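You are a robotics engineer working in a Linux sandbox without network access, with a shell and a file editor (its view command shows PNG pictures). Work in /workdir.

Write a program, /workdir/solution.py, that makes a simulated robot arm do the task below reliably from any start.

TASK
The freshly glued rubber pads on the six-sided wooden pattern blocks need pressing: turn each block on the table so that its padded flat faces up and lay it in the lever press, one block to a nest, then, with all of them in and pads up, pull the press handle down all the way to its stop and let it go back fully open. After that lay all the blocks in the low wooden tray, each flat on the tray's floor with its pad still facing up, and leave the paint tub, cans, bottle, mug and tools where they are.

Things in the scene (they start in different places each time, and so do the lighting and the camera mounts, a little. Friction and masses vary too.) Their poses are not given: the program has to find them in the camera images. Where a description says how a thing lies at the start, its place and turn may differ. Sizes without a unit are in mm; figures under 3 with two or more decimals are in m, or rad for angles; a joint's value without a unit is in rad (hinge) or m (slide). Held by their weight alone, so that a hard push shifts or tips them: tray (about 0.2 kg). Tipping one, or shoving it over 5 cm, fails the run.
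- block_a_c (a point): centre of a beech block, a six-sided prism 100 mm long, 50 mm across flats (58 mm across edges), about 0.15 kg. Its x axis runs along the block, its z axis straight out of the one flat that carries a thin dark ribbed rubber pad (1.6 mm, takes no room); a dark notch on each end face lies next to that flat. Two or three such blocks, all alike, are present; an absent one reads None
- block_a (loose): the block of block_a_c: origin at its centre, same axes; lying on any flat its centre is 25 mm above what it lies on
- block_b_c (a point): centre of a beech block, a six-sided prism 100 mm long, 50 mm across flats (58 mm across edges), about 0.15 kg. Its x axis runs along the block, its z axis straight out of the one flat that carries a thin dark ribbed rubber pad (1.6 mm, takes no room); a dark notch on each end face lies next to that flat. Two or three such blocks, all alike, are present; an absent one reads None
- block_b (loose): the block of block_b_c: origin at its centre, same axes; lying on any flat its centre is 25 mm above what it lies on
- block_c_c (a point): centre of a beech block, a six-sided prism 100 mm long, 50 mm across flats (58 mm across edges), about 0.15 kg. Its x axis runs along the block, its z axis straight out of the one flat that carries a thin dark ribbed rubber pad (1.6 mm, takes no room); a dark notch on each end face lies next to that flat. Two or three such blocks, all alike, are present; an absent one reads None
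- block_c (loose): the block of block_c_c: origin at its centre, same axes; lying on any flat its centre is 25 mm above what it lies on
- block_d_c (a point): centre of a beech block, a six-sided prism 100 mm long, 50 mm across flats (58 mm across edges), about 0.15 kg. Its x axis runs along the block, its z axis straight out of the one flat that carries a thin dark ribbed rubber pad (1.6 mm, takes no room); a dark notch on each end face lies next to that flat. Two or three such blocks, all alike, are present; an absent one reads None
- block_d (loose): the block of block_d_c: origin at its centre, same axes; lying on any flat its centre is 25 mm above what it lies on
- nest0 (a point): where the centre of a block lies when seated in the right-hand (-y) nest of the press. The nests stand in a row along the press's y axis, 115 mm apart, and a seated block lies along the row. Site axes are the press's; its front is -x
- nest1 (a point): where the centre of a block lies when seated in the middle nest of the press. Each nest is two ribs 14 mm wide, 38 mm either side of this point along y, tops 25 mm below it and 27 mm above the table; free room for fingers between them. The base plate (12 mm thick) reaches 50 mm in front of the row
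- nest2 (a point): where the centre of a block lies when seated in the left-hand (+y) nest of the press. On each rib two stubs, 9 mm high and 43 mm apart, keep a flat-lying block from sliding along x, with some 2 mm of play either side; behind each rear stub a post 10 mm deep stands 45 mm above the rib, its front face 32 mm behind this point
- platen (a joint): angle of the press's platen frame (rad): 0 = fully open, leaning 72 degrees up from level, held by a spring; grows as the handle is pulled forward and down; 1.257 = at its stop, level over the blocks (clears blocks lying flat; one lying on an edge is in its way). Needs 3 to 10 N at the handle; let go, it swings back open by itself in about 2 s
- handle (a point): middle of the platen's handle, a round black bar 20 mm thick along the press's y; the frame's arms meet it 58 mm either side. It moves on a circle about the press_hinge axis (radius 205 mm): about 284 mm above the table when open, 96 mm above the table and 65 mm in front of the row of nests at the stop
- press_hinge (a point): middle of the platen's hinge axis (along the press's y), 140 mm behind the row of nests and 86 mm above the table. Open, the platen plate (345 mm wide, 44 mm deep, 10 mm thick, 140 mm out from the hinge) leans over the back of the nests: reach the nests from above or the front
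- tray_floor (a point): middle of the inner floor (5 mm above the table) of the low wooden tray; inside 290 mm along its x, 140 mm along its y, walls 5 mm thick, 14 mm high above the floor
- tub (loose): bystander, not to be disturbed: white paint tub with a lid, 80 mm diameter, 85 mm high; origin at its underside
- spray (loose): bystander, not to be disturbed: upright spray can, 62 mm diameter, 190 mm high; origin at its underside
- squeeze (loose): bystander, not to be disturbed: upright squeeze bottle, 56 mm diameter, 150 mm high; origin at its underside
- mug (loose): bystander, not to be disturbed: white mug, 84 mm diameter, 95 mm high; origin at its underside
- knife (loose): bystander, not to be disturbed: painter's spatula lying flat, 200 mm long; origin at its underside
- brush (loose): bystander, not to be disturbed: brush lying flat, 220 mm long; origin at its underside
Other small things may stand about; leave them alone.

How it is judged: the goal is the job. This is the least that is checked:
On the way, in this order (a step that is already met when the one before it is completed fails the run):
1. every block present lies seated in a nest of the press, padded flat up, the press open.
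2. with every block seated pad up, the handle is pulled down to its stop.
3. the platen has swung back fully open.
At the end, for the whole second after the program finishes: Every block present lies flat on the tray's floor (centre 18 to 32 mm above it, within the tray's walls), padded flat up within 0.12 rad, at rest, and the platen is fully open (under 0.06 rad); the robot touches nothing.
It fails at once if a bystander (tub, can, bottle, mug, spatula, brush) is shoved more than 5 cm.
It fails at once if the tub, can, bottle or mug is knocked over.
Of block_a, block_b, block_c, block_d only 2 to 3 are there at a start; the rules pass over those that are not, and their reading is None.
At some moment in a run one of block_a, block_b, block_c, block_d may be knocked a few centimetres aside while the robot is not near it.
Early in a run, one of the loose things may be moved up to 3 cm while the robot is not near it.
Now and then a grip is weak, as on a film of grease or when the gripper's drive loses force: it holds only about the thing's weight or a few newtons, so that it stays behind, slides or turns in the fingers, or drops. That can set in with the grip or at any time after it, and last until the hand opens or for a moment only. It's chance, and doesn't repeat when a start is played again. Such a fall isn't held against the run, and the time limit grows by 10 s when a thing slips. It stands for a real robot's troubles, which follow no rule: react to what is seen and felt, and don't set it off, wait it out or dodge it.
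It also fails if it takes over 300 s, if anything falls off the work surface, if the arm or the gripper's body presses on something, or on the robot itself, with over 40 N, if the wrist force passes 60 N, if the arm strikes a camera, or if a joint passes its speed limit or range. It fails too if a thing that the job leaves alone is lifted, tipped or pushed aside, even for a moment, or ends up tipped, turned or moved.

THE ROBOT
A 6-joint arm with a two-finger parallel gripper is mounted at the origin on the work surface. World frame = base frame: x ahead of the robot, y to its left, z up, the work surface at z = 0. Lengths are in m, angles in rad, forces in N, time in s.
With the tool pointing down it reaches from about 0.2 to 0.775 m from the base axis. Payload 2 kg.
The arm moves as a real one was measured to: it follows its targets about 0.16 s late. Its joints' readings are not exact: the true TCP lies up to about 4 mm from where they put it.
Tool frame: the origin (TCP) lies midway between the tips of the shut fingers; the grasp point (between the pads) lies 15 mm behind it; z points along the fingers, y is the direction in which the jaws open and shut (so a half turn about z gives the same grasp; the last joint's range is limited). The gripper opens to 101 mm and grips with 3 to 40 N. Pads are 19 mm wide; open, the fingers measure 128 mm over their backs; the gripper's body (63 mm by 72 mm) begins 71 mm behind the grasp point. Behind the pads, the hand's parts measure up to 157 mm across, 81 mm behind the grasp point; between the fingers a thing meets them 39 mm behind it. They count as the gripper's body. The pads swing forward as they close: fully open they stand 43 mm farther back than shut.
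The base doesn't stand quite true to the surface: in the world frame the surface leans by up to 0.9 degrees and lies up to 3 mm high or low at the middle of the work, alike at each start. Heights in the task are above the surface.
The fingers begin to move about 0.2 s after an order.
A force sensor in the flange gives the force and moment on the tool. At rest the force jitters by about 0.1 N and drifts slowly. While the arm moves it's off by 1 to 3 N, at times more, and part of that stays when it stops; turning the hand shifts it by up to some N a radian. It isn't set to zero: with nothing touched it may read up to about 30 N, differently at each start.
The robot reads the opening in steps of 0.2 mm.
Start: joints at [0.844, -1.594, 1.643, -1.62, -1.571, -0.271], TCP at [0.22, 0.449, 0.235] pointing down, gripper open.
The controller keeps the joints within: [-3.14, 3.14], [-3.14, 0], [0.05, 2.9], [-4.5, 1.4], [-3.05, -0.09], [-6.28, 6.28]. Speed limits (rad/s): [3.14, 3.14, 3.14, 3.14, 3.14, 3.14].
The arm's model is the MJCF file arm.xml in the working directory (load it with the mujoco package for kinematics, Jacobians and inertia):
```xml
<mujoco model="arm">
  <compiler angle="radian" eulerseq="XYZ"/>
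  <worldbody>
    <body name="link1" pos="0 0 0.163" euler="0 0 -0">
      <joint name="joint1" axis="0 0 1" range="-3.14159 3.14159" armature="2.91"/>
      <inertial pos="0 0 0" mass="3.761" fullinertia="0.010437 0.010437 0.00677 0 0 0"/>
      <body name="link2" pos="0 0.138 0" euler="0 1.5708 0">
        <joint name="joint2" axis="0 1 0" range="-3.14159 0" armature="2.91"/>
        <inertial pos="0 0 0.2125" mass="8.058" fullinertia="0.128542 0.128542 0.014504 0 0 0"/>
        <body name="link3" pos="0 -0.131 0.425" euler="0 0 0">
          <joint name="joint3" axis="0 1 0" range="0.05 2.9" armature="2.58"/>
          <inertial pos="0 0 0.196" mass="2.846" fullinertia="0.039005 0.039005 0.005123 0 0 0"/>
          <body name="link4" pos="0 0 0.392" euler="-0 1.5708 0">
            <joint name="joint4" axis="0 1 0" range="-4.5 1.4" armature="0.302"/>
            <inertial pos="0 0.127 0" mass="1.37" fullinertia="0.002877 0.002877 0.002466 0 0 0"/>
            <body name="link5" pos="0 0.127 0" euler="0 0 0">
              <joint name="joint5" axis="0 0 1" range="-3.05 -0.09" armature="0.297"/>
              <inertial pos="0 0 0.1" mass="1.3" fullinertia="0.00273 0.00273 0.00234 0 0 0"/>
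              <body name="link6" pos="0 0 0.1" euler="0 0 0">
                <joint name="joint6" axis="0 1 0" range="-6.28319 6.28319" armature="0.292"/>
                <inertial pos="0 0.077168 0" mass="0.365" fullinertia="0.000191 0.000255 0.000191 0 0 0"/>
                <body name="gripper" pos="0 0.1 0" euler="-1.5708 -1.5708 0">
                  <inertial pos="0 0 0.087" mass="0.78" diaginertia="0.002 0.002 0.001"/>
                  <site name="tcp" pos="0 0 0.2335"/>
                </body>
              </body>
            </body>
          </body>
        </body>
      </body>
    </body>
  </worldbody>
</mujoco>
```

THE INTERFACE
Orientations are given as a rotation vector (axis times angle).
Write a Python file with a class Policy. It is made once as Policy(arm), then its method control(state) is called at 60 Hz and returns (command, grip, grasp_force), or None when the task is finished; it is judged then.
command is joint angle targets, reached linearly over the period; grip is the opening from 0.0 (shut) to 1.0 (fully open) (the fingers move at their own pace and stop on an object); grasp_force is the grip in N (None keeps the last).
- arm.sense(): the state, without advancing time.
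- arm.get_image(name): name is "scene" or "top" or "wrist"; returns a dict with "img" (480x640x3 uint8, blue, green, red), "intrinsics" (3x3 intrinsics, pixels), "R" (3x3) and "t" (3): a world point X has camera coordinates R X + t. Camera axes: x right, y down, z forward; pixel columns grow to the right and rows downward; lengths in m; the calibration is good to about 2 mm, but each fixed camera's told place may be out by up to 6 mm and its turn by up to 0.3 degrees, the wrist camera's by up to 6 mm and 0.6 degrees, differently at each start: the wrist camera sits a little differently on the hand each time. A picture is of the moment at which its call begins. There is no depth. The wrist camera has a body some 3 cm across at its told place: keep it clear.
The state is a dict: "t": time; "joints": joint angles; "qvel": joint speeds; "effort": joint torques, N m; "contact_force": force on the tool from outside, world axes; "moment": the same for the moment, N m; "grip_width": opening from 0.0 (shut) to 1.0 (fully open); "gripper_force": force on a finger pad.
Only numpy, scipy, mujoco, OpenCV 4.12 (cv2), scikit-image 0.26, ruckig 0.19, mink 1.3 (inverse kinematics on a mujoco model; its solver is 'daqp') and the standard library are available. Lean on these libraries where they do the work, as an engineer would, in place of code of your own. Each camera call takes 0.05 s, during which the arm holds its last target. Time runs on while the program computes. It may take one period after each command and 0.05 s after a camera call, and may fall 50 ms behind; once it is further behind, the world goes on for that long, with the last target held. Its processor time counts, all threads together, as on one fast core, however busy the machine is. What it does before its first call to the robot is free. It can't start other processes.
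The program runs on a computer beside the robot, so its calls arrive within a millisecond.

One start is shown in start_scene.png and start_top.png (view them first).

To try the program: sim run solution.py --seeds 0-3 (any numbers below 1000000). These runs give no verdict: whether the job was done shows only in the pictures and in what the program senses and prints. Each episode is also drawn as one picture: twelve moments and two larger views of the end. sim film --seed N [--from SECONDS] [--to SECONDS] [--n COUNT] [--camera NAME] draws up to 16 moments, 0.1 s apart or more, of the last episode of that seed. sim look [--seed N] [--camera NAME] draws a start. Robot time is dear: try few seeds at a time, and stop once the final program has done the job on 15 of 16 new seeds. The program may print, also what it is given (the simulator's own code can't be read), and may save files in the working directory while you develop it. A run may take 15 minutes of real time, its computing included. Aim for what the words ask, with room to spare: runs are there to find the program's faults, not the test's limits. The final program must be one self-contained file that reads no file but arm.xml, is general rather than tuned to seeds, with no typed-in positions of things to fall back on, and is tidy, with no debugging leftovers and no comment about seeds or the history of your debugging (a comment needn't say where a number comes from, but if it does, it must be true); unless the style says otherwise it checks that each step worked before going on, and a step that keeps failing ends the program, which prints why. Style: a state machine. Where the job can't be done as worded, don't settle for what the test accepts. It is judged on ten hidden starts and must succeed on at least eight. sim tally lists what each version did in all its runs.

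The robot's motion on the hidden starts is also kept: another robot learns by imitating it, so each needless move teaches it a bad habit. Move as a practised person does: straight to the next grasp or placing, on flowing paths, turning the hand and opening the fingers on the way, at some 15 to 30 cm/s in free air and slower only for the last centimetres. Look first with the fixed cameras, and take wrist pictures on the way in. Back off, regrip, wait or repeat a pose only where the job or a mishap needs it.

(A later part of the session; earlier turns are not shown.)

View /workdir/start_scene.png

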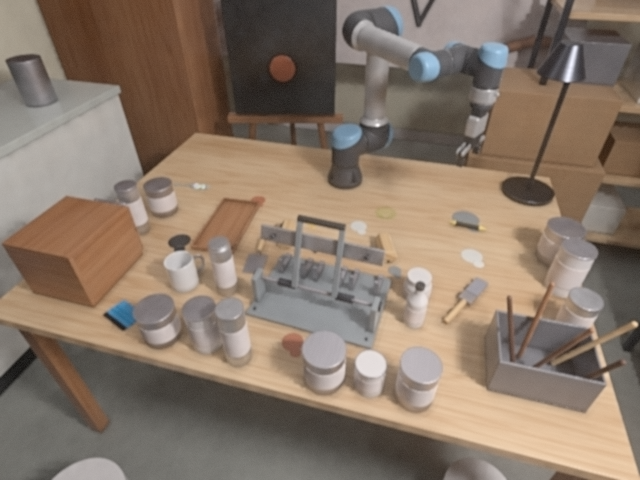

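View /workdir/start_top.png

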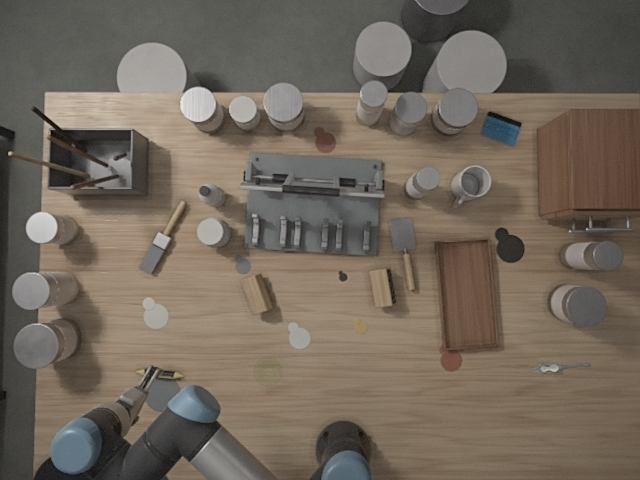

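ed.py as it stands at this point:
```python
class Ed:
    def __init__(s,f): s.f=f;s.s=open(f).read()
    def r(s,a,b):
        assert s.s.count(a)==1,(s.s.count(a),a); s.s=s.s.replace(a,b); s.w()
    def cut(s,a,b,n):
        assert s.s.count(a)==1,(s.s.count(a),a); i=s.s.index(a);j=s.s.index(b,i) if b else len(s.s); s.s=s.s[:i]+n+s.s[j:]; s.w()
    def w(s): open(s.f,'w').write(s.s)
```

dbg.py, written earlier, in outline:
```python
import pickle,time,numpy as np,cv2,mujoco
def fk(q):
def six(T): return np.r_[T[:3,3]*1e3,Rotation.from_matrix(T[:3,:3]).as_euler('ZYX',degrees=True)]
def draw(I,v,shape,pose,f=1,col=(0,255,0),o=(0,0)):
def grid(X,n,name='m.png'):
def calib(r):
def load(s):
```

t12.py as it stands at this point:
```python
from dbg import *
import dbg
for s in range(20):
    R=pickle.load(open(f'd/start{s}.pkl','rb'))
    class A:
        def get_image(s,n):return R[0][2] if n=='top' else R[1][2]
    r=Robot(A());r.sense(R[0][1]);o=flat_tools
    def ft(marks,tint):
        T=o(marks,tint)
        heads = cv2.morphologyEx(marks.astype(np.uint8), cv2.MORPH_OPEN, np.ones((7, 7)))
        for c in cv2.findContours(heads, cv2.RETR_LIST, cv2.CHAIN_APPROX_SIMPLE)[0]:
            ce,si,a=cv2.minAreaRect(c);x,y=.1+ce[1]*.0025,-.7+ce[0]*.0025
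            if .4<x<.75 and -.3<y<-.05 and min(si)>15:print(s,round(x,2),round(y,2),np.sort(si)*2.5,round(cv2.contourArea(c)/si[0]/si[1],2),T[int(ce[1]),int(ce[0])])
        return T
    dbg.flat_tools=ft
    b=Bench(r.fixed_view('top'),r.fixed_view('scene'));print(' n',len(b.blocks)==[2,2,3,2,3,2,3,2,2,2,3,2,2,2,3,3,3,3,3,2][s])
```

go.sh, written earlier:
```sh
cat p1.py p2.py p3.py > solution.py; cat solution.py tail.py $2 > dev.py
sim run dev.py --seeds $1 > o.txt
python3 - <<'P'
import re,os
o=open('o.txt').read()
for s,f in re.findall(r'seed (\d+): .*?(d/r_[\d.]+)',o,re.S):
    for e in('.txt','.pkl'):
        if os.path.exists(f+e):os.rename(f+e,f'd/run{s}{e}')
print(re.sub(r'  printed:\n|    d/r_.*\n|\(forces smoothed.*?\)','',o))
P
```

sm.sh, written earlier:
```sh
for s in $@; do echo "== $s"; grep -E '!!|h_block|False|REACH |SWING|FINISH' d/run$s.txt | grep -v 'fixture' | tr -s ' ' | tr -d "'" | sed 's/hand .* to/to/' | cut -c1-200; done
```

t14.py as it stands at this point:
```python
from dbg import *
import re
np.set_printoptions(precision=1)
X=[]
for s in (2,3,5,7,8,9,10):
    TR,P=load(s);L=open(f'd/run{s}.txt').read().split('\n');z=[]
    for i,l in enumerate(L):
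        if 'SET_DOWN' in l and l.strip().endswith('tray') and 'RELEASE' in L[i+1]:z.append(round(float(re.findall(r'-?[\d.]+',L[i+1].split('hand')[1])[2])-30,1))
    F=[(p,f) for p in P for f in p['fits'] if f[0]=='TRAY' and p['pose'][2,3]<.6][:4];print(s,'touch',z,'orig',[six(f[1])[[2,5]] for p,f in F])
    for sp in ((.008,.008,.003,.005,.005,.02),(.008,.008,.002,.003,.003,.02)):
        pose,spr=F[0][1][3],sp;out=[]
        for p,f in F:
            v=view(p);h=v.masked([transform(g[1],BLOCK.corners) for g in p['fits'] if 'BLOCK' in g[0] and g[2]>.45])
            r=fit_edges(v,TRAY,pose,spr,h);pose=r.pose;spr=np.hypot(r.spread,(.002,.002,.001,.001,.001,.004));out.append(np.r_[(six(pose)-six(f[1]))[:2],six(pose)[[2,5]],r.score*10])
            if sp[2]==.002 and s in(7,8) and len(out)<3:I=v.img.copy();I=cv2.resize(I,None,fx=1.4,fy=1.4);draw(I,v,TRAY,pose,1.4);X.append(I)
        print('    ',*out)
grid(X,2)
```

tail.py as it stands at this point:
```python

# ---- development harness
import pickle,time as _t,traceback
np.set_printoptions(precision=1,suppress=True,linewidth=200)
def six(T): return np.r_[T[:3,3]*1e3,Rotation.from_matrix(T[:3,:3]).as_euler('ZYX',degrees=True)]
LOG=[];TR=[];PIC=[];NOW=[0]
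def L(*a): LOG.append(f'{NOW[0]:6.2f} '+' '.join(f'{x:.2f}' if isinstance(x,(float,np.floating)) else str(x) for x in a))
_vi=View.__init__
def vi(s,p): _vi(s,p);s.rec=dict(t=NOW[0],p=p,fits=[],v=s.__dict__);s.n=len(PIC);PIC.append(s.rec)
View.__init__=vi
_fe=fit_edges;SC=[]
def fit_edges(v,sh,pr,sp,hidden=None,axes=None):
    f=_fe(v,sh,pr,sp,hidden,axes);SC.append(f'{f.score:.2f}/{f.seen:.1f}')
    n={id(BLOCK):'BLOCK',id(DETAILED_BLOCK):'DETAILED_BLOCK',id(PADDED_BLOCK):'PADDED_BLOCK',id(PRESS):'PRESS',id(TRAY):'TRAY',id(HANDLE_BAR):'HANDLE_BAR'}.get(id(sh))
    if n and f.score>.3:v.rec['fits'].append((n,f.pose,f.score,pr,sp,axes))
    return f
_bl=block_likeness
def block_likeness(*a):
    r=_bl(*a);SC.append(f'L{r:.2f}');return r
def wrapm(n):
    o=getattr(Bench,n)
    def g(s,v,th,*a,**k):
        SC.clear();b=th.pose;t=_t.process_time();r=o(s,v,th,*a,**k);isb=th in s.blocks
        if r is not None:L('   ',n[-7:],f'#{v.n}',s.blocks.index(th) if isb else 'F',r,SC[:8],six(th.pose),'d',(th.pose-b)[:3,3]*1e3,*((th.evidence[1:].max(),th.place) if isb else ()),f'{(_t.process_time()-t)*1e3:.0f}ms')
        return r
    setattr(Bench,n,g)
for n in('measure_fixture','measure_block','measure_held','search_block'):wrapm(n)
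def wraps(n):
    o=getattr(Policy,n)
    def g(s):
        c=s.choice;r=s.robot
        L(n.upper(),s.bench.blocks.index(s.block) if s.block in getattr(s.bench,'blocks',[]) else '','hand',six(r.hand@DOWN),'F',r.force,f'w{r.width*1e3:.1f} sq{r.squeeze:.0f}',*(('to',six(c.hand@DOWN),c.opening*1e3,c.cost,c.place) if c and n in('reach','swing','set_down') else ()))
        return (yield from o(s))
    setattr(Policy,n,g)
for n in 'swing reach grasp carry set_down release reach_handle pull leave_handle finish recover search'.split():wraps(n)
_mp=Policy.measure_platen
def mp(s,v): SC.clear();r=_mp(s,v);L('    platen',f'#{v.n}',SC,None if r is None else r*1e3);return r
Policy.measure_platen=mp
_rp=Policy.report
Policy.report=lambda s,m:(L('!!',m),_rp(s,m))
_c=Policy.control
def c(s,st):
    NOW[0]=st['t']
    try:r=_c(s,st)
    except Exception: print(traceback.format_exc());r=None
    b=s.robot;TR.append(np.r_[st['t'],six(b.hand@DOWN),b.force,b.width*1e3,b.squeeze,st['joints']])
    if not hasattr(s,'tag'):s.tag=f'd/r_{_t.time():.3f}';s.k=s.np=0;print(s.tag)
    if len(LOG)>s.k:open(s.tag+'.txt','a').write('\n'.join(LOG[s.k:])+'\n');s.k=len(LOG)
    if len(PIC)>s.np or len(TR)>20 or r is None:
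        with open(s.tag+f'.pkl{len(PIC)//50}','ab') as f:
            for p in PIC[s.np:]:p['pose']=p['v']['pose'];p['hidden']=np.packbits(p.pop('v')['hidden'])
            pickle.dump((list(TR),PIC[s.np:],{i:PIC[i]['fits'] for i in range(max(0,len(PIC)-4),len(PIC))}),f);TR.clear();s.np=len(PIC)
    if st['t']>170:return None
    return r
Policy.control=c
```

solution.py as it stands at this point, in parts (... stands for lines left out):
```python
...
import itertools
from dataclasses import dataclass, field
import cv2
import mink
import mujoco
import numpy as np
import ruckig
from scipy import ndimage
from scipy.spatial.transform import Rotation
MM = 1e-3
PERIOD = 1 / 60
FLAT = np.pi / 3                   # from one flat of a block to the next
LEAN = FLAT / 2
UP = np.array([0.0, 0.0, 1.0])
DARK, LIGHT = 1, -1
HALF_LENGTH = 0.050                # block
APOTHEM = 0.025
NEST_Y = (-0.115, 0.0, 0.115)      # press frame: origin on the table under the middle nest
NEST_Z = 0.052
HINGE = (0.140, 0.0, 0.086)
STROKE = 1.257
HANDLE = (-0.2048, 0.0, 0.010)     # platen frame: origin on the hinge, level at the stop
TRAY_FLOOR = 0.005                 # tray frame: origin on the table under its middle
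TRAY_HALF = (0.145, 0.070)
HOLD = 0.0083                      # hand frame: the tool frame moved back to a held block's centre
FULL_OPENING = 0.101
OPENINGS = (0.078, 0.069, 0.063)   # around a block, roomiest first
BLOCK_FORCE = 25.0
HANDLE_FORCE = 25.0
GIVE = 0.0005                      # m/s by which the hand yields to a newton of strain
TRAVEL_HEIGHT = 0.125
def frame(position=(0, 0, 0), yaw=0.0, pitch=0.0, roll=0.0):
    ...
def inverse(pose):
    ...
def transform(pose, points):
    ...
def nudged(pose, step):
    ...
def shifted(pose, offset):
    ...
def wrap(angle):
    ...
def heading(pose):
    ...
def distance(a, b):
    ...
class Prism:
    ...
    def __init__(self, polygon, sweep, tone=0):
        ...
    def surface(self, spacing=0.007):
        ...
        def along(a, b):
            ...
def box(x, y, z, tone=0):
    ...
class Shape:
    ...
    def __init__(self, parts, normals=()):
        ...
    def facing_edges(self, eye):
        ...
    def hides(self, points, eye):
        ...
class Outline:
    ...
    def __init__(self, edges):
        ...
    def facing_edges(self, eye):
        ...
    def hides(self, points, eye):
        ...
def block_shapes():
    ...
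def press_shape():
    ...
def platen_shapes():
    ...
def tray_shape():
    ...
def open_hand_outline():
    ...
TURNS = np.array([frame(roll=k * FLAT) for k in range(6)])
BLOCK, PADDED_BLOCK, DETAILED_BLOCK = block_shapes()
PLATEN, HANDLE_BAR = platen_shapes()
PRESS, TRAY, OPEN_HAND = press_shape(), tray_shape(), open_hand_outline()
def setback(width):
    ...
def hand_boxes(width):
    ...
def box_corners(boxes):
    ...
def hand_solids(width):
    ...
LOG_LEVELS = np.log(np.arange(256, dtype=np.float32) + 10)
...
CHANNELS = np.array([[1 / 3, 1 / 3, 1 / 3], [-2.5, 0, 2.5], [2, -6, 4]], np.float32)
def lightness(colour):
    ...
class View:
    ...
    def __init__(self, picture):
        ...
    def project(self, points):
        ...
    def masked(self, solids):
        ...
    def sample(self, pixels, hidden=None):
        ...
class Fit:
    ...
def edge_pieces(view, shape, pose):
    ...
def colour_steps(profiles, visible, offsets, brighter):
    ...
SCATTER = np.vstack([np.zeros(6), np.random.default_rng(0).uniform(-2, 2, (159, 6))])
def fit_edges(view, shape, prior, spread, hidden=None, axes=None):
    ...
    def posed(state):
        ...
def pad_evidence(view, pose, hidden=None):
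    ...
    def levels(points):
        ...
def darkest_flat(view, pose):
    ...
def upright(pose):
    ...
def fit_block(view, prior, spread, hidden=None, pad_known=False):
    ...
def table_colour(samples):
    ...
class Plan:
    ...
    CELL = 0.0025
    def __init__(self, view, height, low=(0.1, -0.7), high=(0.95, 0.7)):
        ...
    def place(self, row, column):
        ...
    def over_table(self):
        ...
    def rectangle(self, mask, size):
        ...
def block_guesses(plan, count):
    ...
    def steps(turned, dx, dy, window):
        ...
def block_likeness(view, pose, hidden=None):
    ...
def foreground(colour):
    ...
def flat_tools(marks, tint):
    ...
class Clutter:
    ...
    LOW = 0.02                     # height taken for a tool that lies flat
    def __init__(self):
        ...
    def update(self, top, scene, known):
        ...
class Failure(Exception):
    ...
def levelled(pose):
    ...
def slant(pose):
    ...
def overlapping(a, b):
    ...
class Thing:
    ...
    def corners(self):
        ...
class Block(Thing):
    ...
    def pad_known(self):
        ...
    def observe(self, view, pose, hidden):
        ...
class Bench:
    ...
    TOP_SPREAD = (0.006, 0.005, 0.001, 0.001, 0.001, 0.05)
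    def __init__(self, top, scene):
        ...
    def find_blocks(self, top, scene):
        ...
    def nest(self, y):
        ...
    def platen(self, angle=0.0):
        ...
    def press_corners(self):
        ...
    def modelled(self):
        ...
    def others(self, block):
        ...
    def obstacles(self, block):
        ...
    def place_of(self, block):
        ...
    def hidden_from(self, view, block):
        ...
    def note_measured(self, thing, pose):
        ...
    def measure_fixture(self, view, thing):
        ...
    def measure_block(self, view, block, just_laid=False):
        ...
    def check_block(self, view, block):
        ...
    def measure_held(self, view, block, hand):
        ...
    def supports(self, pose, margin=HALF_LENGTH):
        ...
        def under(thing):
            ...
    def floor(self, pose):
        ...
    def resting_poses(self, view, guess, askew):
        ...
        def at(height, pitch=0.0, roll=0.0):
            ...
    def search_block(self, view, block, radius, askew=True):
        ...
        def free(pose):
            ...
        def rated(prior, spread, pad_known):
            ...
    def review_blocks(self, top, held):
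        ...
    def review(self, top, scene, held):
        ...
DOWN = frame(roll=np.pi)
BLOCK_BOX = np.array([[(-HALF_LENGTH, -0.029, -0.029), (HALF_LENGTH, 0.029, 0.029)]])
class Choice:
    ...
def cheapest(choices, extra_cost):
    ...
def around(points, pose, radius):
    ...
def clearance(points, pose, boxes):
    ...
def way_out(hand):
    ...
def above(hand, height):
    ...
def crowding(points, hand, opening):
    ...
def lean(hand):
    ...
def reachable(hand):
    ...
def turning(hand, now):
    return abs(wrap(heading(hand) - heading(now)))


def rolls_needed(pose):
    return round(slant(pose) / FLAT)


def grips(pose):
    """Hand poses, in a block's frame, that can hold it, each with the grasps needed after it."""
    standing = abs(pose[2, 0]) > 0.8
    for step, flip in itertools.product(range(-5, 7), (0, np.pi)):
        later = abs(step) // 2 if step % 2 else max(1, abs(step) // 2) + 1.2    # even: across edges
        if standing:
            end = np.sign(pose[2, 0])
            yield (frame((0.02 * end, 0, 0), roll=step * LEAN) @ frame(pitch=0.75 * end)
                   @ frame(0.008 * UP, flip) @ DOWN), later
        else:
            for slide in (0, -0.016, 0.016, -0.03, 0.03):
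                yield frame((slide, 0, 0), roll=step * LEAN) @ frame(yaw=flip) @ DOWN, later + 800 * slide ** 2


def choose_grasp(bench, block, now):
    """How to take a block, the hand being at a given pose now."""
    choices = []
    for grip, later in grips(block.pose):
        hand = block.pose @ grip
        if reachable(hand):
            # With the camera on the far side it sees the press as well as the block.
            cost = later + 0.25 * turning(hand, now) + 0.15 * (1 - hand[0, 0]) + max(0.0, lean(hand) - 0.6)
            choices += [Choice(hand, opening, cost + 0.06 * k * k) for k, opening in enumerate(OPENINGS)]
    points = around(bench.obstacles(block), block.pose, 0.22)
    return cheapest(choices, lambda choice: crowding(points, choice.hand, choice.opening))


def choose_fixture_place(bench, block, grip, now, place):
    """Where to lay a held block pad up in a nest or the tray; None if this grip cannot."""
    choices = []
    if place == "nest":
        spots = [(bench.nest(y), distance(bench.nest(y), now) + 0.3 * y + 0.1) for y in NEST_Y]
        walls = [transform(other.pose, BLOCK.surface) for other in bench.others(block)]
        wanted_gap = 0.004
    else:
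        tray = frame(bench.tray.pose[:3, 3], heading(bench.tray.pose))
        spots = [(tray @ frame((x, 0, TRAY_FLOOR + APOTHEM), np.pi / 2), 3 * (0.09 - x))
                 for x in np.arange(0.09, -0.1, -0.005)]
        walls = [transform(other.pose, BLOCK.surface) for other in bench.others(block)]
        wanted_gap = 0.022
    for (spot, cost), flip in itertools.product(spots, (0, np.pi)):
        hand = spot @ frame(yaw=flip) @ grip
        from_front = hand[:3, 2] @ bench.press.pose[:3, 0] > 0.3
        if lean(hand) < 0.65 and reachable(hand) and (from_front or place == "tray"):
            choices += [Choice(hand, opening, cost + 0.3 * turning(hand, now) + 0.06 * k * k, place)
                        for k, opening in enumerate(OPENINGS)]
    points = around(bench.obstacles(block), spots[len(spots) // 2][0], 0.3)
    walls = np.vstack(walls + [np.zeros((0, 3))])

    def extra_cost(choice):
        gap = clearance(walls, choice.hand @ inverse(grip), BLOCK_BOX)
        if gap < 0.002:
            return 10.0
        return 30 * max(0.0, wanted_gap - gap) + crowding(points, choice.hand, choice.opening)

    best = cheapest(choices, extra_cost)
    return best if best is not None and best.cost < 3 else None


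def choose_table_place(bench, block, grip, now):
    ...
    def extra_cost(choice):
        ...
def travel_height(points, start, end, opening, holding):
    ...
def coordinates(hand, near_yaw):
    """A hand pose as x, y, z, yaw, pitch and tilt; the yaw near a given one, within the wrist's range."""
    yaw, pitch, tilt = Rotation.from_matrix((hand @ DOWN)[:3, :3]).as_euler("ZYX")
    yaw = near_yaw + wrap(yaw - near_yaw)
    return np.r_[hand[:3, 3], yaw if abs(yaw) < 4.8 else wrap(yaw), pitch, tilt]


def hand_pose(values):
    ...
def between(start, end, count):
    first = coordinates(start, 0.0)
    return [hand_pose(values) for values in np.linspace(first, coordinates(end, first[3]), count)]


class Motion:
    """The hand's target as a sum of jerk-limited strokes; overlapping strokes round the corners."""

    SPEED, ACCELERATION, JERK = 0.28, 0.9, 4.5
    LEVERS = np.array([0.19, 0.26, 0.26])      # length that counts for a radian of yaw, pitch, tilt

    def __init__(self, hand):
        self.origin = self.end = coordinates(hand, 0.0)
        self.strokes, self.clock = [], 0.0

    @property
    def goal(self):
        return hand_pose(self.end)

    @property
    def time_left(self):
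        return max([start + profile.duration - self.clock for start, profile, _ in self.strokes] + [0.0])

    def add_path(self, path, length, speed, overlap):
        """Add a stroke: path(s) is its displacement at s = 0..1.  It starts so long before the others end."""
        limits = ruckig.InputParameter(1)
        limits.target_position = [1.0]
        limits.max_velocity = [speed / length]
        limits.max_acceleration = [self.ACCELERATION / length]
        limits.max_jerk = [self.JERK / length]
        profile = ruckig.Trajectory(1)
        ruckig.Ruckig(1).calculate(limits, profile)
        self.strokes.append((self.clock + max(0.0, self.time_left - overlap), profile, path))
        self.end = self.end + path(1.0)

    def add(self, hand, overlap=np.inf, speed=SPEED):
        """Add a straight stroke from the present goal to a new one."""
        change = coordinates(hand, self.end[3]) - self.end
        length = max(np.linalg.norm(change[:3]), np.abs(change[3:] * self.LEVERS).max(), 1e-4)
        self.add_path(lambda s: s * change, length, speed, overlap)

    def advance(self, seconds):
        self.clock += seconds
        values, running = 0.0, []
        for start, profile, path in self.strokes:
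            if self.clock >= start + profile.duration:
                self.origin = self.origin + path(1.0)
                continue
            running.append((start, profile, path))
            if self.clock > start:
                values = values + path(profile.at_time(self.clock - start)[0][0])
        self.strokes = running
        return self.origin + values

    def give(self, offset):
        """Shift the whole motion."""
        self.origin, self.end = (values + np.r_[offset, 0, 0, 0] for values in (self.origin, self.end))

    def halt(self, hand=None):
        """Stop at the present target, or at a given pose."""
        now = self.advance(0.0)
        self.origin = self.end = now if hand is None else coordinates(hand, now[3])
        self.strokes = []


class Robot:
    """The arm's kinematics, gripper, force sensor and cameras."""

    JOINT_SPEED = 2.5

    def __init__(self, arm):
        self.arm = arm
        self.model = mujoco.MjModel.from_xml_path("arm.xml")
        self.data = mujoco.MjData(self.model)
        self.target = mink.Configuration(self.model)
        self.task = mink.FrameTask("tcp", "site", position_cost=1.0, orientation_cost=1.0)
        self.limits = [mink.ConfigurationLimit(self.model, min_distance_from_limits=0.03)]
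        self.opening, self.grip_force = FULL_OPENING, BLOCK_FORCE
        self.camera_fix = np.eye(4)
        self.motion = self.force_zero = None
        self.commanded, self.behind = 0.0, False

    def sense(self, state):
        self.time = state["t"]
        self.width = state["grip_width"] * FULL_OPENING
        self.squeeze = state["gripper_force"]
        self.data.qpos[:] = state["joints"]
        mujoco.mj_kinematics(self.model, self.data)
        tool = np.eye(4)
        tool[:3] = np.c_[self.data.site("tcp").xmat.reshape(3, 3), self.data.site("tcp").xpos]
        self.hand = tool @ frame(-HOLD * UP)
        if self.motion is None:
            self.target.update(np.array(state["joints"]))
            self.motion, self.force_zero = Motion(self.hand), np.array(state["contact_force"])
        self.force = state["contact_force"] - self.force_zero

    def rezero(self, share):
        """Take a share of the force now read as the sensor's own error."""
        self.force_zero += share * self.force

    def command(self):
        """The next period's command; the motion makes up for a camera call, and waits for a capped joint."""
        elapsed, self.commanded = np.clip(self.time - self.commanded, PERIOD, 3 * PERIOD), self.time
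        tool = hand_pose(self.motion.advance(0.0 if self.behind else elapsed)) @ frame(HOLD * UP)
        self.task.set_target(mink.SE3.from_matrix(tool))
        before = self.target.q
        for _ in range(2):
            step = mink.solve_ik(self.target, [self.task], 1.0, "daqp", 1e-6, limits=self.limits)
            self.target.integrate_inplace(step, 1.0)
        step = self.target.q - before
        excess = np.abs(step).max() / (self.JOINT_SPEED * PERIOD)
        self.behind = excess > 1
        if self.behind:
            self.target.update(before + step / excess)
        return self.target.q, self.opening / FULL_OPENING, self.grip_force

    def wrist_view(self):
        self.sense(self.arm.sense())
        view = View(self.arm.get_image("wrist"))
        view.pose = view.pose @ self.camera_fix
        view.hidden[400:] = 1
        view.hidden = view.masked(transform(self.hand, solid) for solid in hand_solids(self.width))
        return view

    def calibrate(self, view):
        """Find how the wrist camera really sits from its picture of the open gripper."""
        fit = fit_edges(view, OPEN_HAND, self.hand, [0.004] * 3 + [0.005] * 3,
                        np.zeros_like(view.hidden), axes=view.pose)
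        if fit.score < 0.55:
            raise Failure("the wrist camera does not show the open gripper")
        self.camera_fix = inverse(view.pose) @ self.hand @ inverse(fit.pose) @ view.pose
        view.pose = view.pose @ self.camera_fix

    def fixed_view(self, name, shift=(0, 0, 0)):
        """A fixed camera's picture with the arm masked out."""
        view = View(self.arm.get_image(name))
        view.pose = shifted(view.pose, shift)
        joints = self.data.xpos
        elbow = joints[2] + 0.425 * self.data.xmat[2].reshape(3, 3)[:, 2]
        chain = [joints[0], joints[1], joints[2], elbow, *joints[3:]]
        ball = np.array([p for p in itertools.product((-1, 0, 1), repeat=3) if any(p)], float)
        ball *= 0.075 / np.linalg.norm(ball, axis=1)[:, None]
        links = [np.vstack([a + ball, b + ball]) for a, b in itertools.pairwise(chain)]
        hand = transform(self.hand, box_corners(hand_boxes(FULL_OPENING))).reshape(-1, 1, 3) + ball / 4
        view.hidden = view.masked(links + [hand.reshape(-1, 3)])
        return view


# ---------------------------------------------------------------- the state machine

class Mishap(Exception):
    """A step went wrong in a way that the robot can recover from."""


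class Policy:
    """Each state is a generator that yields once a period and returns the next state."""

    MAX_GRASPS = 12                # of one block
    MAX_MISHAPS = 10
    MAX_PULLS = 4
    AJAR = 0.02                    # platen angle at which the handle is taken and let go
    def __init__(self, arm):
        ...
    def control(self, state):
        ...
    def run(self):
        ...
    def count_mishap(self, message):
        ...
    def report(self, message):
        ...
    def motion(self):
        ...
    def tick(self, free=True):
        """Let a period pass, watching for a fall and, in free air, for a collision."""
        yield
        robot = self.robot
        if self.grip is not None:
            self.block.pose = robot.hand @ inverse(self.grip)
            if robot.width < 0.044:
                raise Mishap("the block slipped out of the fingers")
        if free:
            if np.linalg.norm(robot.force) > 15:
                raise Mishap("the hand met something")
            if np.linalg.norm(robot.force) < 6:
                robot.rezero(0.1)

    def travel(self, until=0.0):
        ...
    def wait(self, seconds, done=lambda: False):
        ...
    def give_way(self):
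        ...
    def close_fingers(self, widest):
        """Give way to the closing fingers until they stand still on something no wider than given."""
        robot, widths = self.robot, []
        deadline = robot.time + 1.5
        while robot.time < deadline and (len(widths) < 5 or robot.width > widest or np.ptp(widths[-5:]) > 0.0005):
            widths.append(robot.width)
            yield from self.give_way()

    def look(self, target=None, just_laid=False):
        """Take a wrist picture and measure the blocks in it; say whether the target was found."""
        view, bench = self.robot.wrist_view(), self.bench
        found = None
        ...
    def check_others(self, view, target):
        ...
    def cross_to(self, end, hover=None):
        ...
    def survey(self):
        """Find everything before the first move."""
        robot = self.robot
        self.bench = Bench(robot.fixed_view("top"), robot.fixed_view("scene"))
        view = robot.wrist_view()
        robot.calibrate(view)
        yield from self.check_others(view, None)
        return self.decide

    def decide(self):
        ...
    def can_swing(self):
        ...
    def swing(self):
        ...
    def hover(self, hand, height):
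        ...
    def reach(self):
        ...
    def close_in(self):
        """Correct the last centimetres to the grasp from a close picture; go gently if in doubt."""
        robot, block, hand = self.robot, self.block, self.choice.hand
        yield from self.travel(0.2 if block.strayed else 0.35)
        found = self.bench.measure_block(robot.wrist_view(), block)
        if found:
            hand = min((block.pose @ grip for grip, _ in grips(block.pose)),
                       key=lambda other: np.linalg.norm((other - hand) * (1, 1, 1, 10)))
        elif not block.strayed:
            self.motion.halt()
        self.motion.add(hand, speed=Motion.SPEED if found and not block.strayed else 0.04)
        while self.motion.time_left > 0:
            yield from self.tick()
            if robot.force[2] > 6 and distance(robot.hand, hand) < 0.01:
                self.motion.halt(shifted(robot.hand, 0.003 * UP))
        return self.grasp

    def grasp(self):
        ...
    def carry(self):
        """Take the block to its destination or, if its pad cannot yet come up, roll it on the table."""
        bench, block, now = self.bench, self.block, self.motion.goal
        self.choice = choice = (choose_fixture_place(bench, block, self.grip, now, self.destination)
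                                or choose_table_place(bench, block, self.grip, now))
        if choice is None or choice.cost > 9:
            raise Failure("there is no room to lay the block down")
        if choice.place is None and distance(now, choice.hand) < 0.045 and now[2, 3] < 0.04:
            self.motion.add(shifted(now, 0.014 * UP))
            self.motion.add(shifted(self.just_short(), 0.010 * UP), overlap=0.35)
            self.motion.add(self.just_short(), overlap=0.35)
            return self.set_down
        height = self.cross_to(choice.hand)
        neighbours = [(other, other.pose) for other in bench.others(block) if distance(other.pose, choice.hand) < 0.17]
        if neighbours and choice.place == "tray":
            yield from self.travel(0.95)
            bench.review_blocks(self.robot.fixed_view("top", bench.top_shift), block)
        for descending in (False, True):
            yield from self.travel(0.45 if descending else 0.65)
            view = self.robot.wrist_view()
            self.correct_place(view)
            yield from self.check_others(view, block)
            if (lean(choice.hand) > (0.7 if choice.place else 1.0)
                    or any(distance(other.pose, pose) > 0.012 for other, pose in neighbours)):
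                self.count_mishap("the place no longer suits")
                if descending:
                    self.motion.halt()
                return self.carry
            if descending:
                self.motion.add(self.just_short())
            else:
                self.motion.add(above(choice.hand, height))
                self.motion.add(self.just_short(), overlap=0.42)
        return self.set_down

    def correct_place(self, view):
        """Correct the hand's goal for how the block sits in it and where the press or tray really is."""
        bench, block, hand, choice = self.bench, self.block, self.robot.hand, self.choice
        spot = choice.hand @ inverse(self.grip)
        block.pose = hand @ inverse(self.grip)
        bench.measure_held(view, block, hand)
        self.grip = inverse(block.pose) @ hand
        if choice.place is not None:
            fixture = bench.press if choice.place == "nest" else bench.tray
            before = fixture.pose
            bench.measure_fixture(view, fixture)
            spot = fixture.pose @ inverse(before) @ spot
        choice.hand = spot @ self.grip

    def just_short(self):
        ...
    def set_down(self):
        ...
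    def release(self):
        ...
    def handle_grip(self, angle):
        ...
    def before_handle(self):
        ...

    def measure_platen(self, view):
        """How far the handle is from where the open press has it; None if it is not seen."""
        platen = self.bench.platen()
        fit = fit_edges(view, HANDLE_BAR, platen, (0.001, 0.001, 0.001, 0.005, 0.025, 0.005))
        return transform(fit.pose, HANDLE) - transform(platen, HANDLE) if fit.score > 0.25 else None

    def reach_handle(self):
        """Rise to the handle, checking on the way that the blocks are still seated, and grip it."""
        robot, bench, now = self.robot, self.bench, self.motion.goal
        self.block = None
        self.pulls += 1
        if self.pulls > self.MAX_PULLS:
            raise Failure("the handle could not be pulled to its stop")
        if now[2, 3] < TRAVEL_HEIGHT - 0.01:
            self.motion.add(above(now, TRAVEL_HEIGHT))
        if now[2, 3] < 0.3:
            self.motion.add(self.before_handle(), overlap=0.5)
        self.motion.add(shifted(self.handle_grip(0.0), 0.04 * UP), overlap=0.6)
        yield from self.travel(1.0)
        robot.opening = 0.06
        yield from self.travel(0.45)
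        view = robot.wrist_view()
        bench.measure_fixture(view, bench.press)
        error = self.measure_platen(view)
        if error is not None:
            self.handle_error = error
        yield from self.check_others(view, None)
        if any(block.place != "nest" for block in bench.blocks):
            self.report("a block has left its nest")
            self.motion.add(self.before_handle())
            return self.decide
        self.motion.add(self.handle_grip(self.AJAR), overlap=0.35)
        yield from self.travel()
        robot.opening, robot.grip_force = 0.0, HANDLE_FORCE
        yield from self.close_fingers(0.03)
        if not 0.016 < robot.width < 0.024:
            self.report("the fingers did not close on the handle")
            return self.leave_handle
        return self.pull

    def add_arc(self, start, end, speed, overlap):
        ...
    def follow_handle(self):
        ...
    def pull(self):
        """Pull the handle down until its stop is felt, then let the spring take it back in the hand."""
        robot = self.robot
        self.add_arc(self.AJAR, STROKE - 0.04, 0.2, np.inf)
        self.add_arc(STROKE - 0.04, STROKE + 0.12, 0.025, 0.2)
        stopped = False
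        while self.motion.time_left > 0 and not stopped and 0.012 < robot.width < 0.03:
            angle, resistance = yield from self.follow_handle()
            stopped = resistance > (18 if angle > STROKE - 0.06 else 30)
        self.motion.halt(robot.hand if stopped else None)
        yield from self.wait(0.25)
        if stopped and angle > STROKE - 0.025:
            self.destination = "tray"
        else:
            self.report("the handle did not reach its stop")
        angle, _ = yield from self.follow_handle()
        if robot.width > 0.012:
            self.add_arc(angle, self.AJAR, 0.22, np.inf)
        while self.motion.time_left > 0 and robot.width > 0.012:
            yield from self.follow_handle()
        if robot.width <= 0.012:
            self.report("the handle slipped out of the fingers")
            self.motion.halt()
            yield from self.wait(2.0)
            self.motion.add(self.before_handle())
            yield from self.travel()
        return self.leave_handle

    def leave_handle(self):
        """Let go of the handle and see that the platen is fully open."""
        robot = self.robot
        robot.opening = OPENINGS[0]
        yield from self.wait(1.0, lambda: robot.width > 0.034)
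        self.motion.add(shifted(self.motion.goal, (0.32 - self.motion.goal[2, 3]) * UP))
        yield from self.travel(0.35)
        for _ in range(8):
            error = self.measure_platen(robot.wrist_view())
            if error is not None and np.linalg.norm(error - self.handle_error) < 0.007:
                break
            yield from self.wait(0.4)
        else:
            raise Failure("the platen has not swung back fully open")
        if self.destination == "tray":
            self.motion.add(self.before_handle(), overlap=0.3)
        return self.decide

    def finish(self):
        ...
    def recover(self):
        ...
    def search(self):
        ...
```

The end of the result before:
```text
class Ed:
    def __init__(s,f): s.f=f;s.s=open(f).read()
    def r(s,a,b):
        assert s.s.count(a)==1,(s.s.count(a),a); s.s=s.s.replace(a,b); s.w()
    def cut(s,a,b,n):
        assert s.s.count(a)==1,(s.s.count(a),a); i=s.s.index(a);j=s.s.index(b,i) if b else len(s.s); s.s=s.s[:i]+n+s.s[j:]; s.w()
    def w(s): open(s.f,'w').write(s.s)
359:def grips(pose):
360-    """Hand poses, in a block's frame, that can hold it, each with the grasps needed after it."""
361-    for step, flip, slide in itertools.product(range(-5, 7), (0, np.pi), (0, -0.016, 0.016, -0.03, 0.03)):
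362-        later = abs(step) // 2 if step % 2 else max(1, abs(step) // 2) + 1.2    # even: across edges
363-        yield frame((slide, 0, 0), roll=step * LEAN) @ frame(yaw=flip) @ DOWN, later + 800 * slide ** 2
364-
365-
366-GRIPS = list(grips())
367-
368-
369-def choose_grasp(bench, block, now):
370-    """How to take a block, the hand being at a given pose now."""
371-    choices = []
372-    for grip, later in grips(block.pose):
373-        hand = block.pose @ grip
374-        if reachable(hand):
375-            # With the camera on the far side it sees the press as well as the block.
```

```bash
cd /workdir && cat > e4.py <<'E'
from ed import Ed
e=Ed('p3.py')
e.r("def grips(pose):","def grips():")
e.r("for grip, later in grips(block.pose):","for grip, later in GRIPS:")
e.r("for grip, _ in grips(block.pose))","for grip, _ in GRIPS)")
e.r("""        walls = [transform(other.pose, BLOCK.surface) for other in bench.others(block)]
        wanted_gap = 0.004""","        wanted_gap = 0.004")
e.r("""        spots = [(tray @ frame((x, 0, TRAY_FLOOR + APOTHEM), np.pi / 2), 3 * (0.09 - x))
                 for x in np.arange(0.09, -0.1, -0.005)]
        walls = [transform(other.pose, BLOCK.surface) for other in bench.others(block)]
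""","""        first = 0.03 * len(bench.blocks)       # the tray is filled from its far end
        spots = [(tray @ frame((x, 0, TRAY_FLOOR + APOTHEM), np.pi / 2), 3 * abs(first - x))
                 for x in np.arange(0.09, -0.1, -0.005)]
""")
e.r("    walls = np.vstack(walls + [np.zeros((0, 3))])\n","    neighbours = np.reshape([transform(other.pose, BLOCK.surface) for other in bench.others(block)], (-1, 3))\n")
e.r("clearance(walls,","clearance(neighbours,")
e.r("""    return np.r_[hand[:3, 3], yaw if abs(yaw) < 4.8 else wrap(yaw), pitch, tilt]""",
"""    last_joint = np.arctan2(hand[1, 3], hand[0, 3]) - 0.3 - yaw
    return np.r_[hand[:3, 3], yaw if abs(last_joint) < 5.7 else wrap(yaw), pitch, tilt]""")
e.r("""            if robot.width < 0.044:
""","""            if robot.width < (0.0475 if robot.hand[2, 3] < 0.045 else 0.044):
""")
e.cut('''        """Give way to the closing''',"    def look(",'''        """Give way to the closing fingers until they stand still on something no wider than given."""
        robot, widths = self.robot, []
        deadline = robot.time + 1.5
        while robot.time < deadline:
            still = len(widths) >= 5 and np.ptp(widths[-5:]) <= 0.0005
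            if still and robot.width <= widest and np.linalg.norm(robot.force) < 11:
                break
            widths.append(robot.width)
            yield from self.give_way()

''')
e.r("if choice.place is None and distance(now, choice.hand) < 0.045 and now[2, 3] < 0.04:","if self.can_roll():")
e.r('''    def correct_place(self''','''    def can_roll(self):
        """Whether the held block can be rolled on just above the table."""
        now, choice = self.motion.goal, self.choice
        if choice.place is not None or distance(now, choice.hand) > 0.045 or now[2, 3] > 0.04:
            return False
        points = around(self.bench.obstacles(self.block), now, 0.22)
        boxes = np.vstack([hand_boxes(self.robot.width), BLOCK_BOX])
        return all(clearance(points, shifted(pose, 0.012 * UP), boxes) > 0
                   for pose in between(now, choice.hand, 7)[2:-1])

    def correct_place(self''')
e.r("""            spot = fixture.pose @ inverse(before) @ spot
""","""            spot = fixture.pose @ inverse(before) @ spot
        if choice.place == "tray":
            spot = levelled(spot)
""")
E
python3 e4.py; cat > t15.py <<'E'
from dbg import *
import re
X=[]
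for s in (10,2):
    TR,P=load(s);L=open(f'd/run{s}.txt').read()
    for k in re.findall(r'platen #(\d+)',L)[:2]:
        p=P[int(k)];v=view(p);I=v.img.copy()
        for f in p['fits']:draw(I,v,globals()[f[0]],f[1])
        X.append(I)
grid(X,2)
for s in (7,8,9,10):
    TR,P=load(s);yaw=np.unwrap(np.radians(TR[:,4]));e=np.arctan2(TR[:,2],TR[:,1])-.3-yaw-TR[:,17];print(e.min(),e.max())
E
python3 t15.py
```

View /workdir/m.png

```text
-0.3733308354580528 0.43242504445180807
-0.38126075728352565 0.2831891802480593
-0.37529905994930607 0.4511351506604489
-0.38173377780207574 0.39371838769141
```

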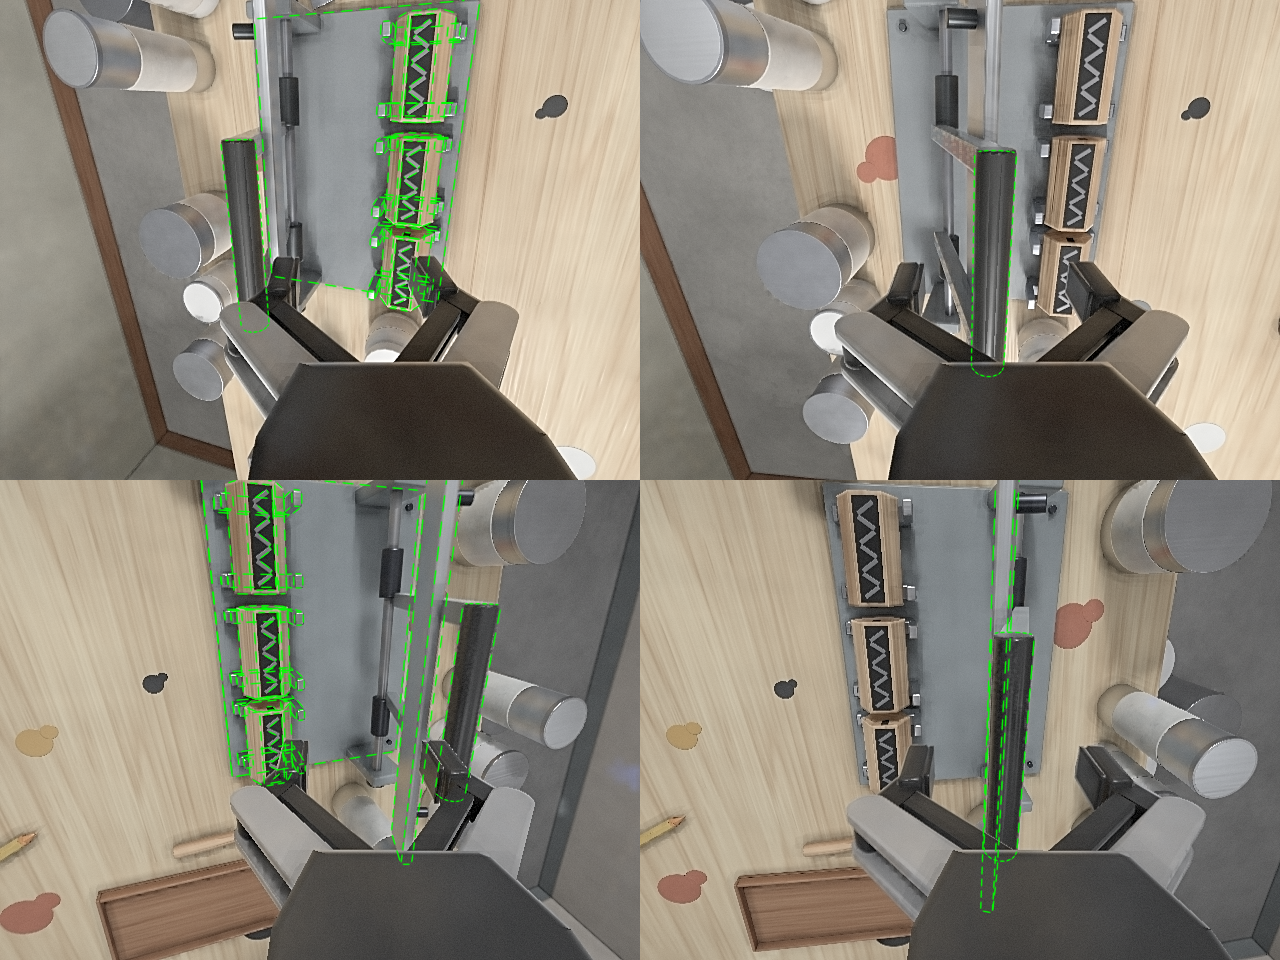

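```bash
cd /workdir && cat > e5.py <<'E'
from ed import Ed
e=Ed('p3.py')
e.r('''        yield from self.check_others(view, None)
        if any(block.place != "nest" for block in bench.blocks):
            self.report("a block has left its nest")
            self.motion''','''        if not (yield from self.all_seated(view)):
            self.motion''')
e.r('''    def reach_handle(self):''','''    def all_seated(self, view):
        """Whether every block still lies in its nest."""
        yield from self.check_others(view, None)
        seated = all(block.place == "nest" for block in self.bench.blocks)
        if not seated:
            self.report("a block has left its nest")
        return seated

    def reach_handle(self):''')
e.r('''            return self.leave_handle
        return self.pull
''','''            return self.leave_handle
        return self.pull if (yield from self.all_seated(robot.wrist_view())) else self.leave_handle
''')
e.r('''        """Let go of the handle and see that the platen is fully open."""
        robot = self.robot
        robot.opening = OPENINGS[0]
''','''        """Let go of the handle; see that the blocks stayed seated and that the platen is fully open."""
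        robot = self.robot
        robot.opening = OPENINGS[0]
        yield
        if self.destination == "tray" and not (yield from self.all_seated(robot.wrist_view())):
            self.destination = "nest"
''')
e.r('''        if self.destination == "tray":
            self.motion.add(self.before_handle(), overlap=0.3)''','''        if any(block.place != self.destination for block in self.bench.blocks):
            self.motion.add(self.before_handle(), overlap=0.3)''')
e.r("MAX_PULLS = 4","MAX_PULLS = 5")
e=Ed('tail.py')
e.r("if r is not None:L(","if r is not None or n=='check_block' and v.pose[2,3]>.4 and SC:L(")
e.r("'search_block'):","'search_block','check_block'):")
E
python3 e5.py; cat p1.py p2.py p3.py > solution.py; python3 -m pyflakes solution.py 2>&1 | head; awk 'length>120' solution.py; python3 t12.py | grep -v "1$" | tr '\n' ';'; sh go.sh 14-17; sh sm.sh 14 15 16 17
```

```text
 n True; n True; n True;3 0.73 -0.29 [ 66.85 107.24] 0.7 0; n True; n True; n True;6 0.7 -0.24 [64.85 98.39] 0.77 0; n True;7 0.73 -0.28 [ 67.08 109.57] 0.77 0; n True;8 0.74 -0.27 [ 65.96 107.33] 0.7 0; n True; n True; n True; n True; n True; n True;14 0.72 -0.25 [ 64.83 103.56] 0.76 0; n True; n True; n True; n True;18 0.73 -0.22 [ 66.21 100.12] 0.72 0; n True; n True;seed 14: ran (63.94 s, 1.16 s of it while the program computed)
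  peaks : {'wrist_N': 29.71, 'joint_speed': 0.58}
    62.6 s: done: 3 blocks pressed and in the tray
seed 15: ran (82.43 s, 3.85 s of it while the program computed)
  peaks : {'wrist_N': 51.33, 'joint_speed': 0.59}
    3.4 s: the hand met something
    25.7 s: the place no longer suits
    46.5 s: the fingers did not close on the block
    81.1 s: done: 3 blocks pressed and in the tray
seed 16: ran (59.63 s, 0.82 s of it while the program computed)
  peaks : {'wrist_N': 32.65, 'joint_speed': 0.69}
    58.3 s: done: 3 blocks pressed and in the tray
seed 17: ran (65.33 s, 1.22 s of it while the program computed)
  peaks : {'wrist_N': 30.04, 'joint_speed': 0.69}
    64.0 s: done: 3 blocks pressed and in the tray
seed 14 drawn, picture: /workdir/pics/film_41_14.png
seed 15 drawn, picture: /workdir/pics/film_41_15.png
seed 16 drawn, picture: /workdir/pics/film_41_16.png
seed 17 drawn, picture: /workdir/pics/film_41_17.png
4 run

== 14
 1.12 REACH 1 to [340.1 288.5 24.8 7.8 -0.3 29.9] 78.00 1.25 None
 6.82 SWING 1 to [338.1 289.7 29.8 6.5 -0.3 30.2] 78.00 1.00 None
 11.22 SWING 1 to [337.1 291.9 30.9 6.5 -0.2 30.1] 78.00 0.00 None
 16.28 REACH 2 to [454. 68.9 25.6 -15.8 0.1 -29.7] 78.00 1.48 None
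 22.15 SWING 2 to [452.1 66.5 24.8 -15.4 -0.3 -30.1] 78.00 0.01 None
 27.29 REACH 0 to [435.5 -63.6 24.3 -13.1 0. -29.8] 78.00 0.33 None
 41.01 REACH 2 to [603.1 16.7 53.4 -87.3 0.3 30.1] 78.00 0.15 None
 47.16 REACH 0 to [609. -98.4 51.9 -86.9 0.2 30.3] 78.00 0.15 None
 53.48 REACH 1 to [596.2 131.6 56.1 -87.1 0.7 30.4] 78.00 0.15 None
 61.54 FINISH 1 hand [ 320.5 -338.1 23.7 -87.9 -0.6 30.1] F [ 0.1 -0.2 2.4] w77.3 sq0
 62.64 !! done: 3 blocks pressed and in the tray
== 15
 1.07 REACH 2 to [397.7 385.5 25.3 13.5 -0.2 30.1] 78.00 0.22 None
 1.83 e_block #3 2 False [0.33/1.0] [397.7 385.5 25.3 13.5 -0.2 60.1] d [0. 0. 0.] -2.00 None 8ms
 1.83 h_block #3 2 True [0.43/1.0, 0.33/1.0, 0.33/1.0, 0.24/0.8, 0.14/0.7, 0.26/1.0, 0.16/1.0, 0.14/1.0] [396.7 389. 27.7 13.2 -2.7 74.1] d [-1. 3.5 2.3] -2.00 None 369ms
 3.42 !! the hand met something
 5.23 h_block #5 2 True [0.40/0.9, 0.35/1.0, 0.40/1.0, 0.49/1.0, L0.96, 0.49/1.0, L0.96, 0.23/1.0] [393.8 389.1 27.6 13.4 -0.6 59.9] d [-0.2 -0.3 0.4] -1.70 None 582ms
 5.23 REACH 2 to [393.8 389.1 27.6 13.4 -0.6 29.9] 78.00 0.00 None
 11.47 REACH 1 to [439.8 80.2 23.9 22.3 -0.1 29.8] 78.00 2.29 None
 12.80 e_block #13 2 False [0.33/0.9, 0.38/0.9] [601.2 151.4 56.9 85.7 -0.5 -0.5] d [0. 0. 0.] -2.00 nest 12ms
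 12.80 h_block #13 2 True [0.45/1.0, 0.24/1.0, 0.21/1.0, 0.34/0.9, 0.17/1.0, 0.46/1.0, 0.26/1.0, 0.26/1.0] [597.3 156.4 68.6 83.5 10.3 7. ] d [-3.9 4.9 11.7] -2.00 None 504ms
 17.27 SWING 1 to [435.4 85. 25. 22. -0.4 29.7] 78.00 1.01 None
 21.67 SWING 1 to [433.6 87.3 26.2 22.3 0.1 29.9] 78.00 0.01 None
 25.68 !! the place no longer suits
 27.48 REACH 0 to [ 415.7 -109.2 25. 17.9 0. 30. ] 78.00 1.30 None
 29.05 e_block #33 0 False [0.33/0.9] [ 412.4 -109. 21.9 16.1 0.1 -120. ] d [0. 0. 0.] -0.01 None 8ms
 29.05 h_block #33 0 True [0.39/0.8, 0.25/0.9, 0.36/0.8, 0.34/0.8, 0.20/0.8, 0.49/0.7, L0.00, 0.21/0.7] [ 411.2 -108.7 33.6 16.1 1.6 -127. ] d [-1.2 0.3 11.7] -0.21 None 371ms
 34.23 SWING 0 to [ 412.7 -105.4 23.1 16.6 -0. -29.9] 78.00 0.01 None
 37.88 e_block #42 1 False [0.29/1.0, 0.32/1.0] [588.5 35.7 57.5 84.2 0.2 0.2] d [0. 0. 0.] -2.00 nest 12ms
 37.88 h_block #42 1 False [0.41/1.0, 0.20/1.0, 0.21/1.0, 0.27/1.0, 0.15/1.0, 0.46/1.0, 0.30/1.0, 0.30/1.0] [588.5 35.7 57.5 84.2 0.2 0.2] d [0. 0. 0.] -2.00 nest 395ms
 38.27 e_block #42 2 False [0.23/0.9, 0.26/0.9] [601.4 150.6 55.9 85.4 -0. -0.6] d [0. 0. 0.] -2.00 nest 12ms
 38.27 h_block #42 2 False [0.41/0.8, 0.19/0.9, 0.28/0.9, 0.15/0.9, 0.27/0.9, 0.16/0.9, 0.29/0.7, 0.17/0.7] [601.4 150.6 55.9 85.4 -0. -0.6] d [0. 0. 0.] -2.00 nest 298ms
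 40.38 REACH 1 to [588.5 35.7 57.5 -95.8 -0.2 29.8] 78.00 0.17 None
 41.27 e_block #46 0 False [0.35/1.0, 0.43/1.0] [585.3 -76.7 52.1 -94.8 0.4 0.4] d [0. 0. 0.] -2.00 nest 12ms
 41.27 h_block #46 0 True [0.54/1.0, L0.00, 0.33/1.0, 0.51/1.0, L0.44, 0.24/1.0, 0.46/1.0, 0.26/1.0] [556.1 -72.4 48.6 -94.1 2. 42.3] d [-29.1 4.4 -3.5] -0.38 None 342ms
 41.67 REACH 0 to [556.1 -72.4 48.6 -94.1 2. 12.3] 78.00 0.17 None
 42.08 e_block #47 0 False [0.48/0.8, 0.81/0.8, 0.36/0.9, L0.00] [556.1 -72.4 48.6 -94.1 2. 42.3] d [0. 0. 0.] -0.38 None 20ms
 42.08 h_block #47 0 True [0.52/0.8, L0.92, 0.28/0.8, 0.66/0.8, 0.50/0.8, L0.94, 0.50/0.8, L0.94] [559.4 -69.1 53.4 -94.4 0.3 60. ] d [3.2 3.2 4.8] -0.82 None 569ms
 43.62 e_block #48 0 False [0.25/1.0, 0.31/1.0] [559.4 -69.1 53.4 -94.4 0.3 60. ] d [0. 0. 0.] -0.82 None 16ms
 46.47 !! the fingers did not close on the block
 48.15 h_block #51 0 True [0.51/1.0, L0.74, 0.26/1.0, 0.60/1.0, 0.60/1.0, L0.95, 0.60/1.0, L0.95] [585.4 -76.6 52. -94.2 0.2 -0. ] d [26. -7.5 -1.4] -1.38 nest 104ms
 48.15 REACH 2 to [601.4 150.6 55.9 -94.6 0. 30.6] 78.00 0.16 None
 56.67 REACH 1 to [590.5 37. 57.1 -94.2 0. 30. ] 78.00 0.16 None
 62.77 REACH 0 to [586.5 -76.7 50. -94.6 0.1 30.2] 78.00 0.18 None
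 69.98 REACH 2 to [601.3 150.3 55.1 -94.1 -0.1 30.2] 78.00 0.17 None
 78.85 REACH 1 to [ 483.2 -329. 23.4 -91.4 0.5 -38.7] 78.00 0.54 None
 80.42 FINISH 1 hand [ 440.2 -328.2 125.4 -91.7 0.4 -13.3] F [ 2.5 -0.9 0.4] w78.1 sq0
 81.13 !! done: 3 blocks pressed and in the tray
== 16
 1.02 REACH 0 to [447.4 416.3 29.7 -0.1 -0.2 -29.9] 78.00 0.28 None
 6.61 REACH 2 to [408.6 284.7 27.9 -6.1 -0.1 -30.1] 78.00 2.37 None
 11.97 SWING 2 to [405.7 284. 26.5 -6.8 -0.3 -29.9] 78.00 1.00 None
 16.51 SWING 2 to [406.1 279.5 28.2 -6.3 -0.1 -29.9] 78.00 0.00 None
 21.69 REACH 1 to [ 430.5 -132.3 25. 8. 0. 30. ] 78.00 0.43 None
 35.92 REACH 2 to [565.1 53.4 53.6 88.7 -0.2 -30.1] 78.00 0.15 None
 42.27 REACH 1 to [561.7 -61.6 52.3 88.5 -0.3 -30.4] 78.00 0.17 None
 48.77 REACH 0 to [568.1 168.3 55.9 88.2 -0.3 -30.1] 78.00 0.17 None
 57.23 FINISH 0 hand [ 400.2 -402.1 24.5 94. 0.3 -29.6] F [-0.1 -0. 2.6] w77.3 sq0
 58.33 !! done: 3 blocks pressed and in the tray
== 17
 1.27 REACH 2 to [400.5 262.5 27.5 14.7 -0.1 -29.8] 78.00 0.22 None
 7.03 REACH 1 to [435.2 99.8 24.6 2.9 -0.4 30.5] 78.00 2.41 None
 12.35 SWING 1 to [434.3 102.8 26.6 3.5 -0.3 30.1] 78.00 1.00 None
 16.75 SWING 1 to [433.7 104.6 27.7 3.6 -0.1 30. ] 78.00 0.00 None
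 22.02 REACH 0 to [433.4 404.5 27.4 -21.9 -0.2 -30. ] 78.00 1.49 None
 27.95 SWING 0 to [429.8 403.1 31.4 -21.5 0.1 -29.8] 78.00 0.01 None
 41.88 REACH 1 to [625.5 11.3 54.5 -91.4 0.6 30.3] 78.00 0.16 None
 48.17 REACH 0 to [ 623.7 -104.6 52.5 -91.5 0.3 30.2] 78.00 0.16 None
 54.63 REACH 2 to [629. 125.7 56.3 -91.9 0.4 30.2] 78.00 0.17 None
 62.93 FINISH 2 hand [ 351.2 -361.1 24.5 -89. -0.3 29.7] F [ 0. -0.7 2.4] w77.3 sq0
 64.03 !! done: 3 blocks pressed and in the tray
```

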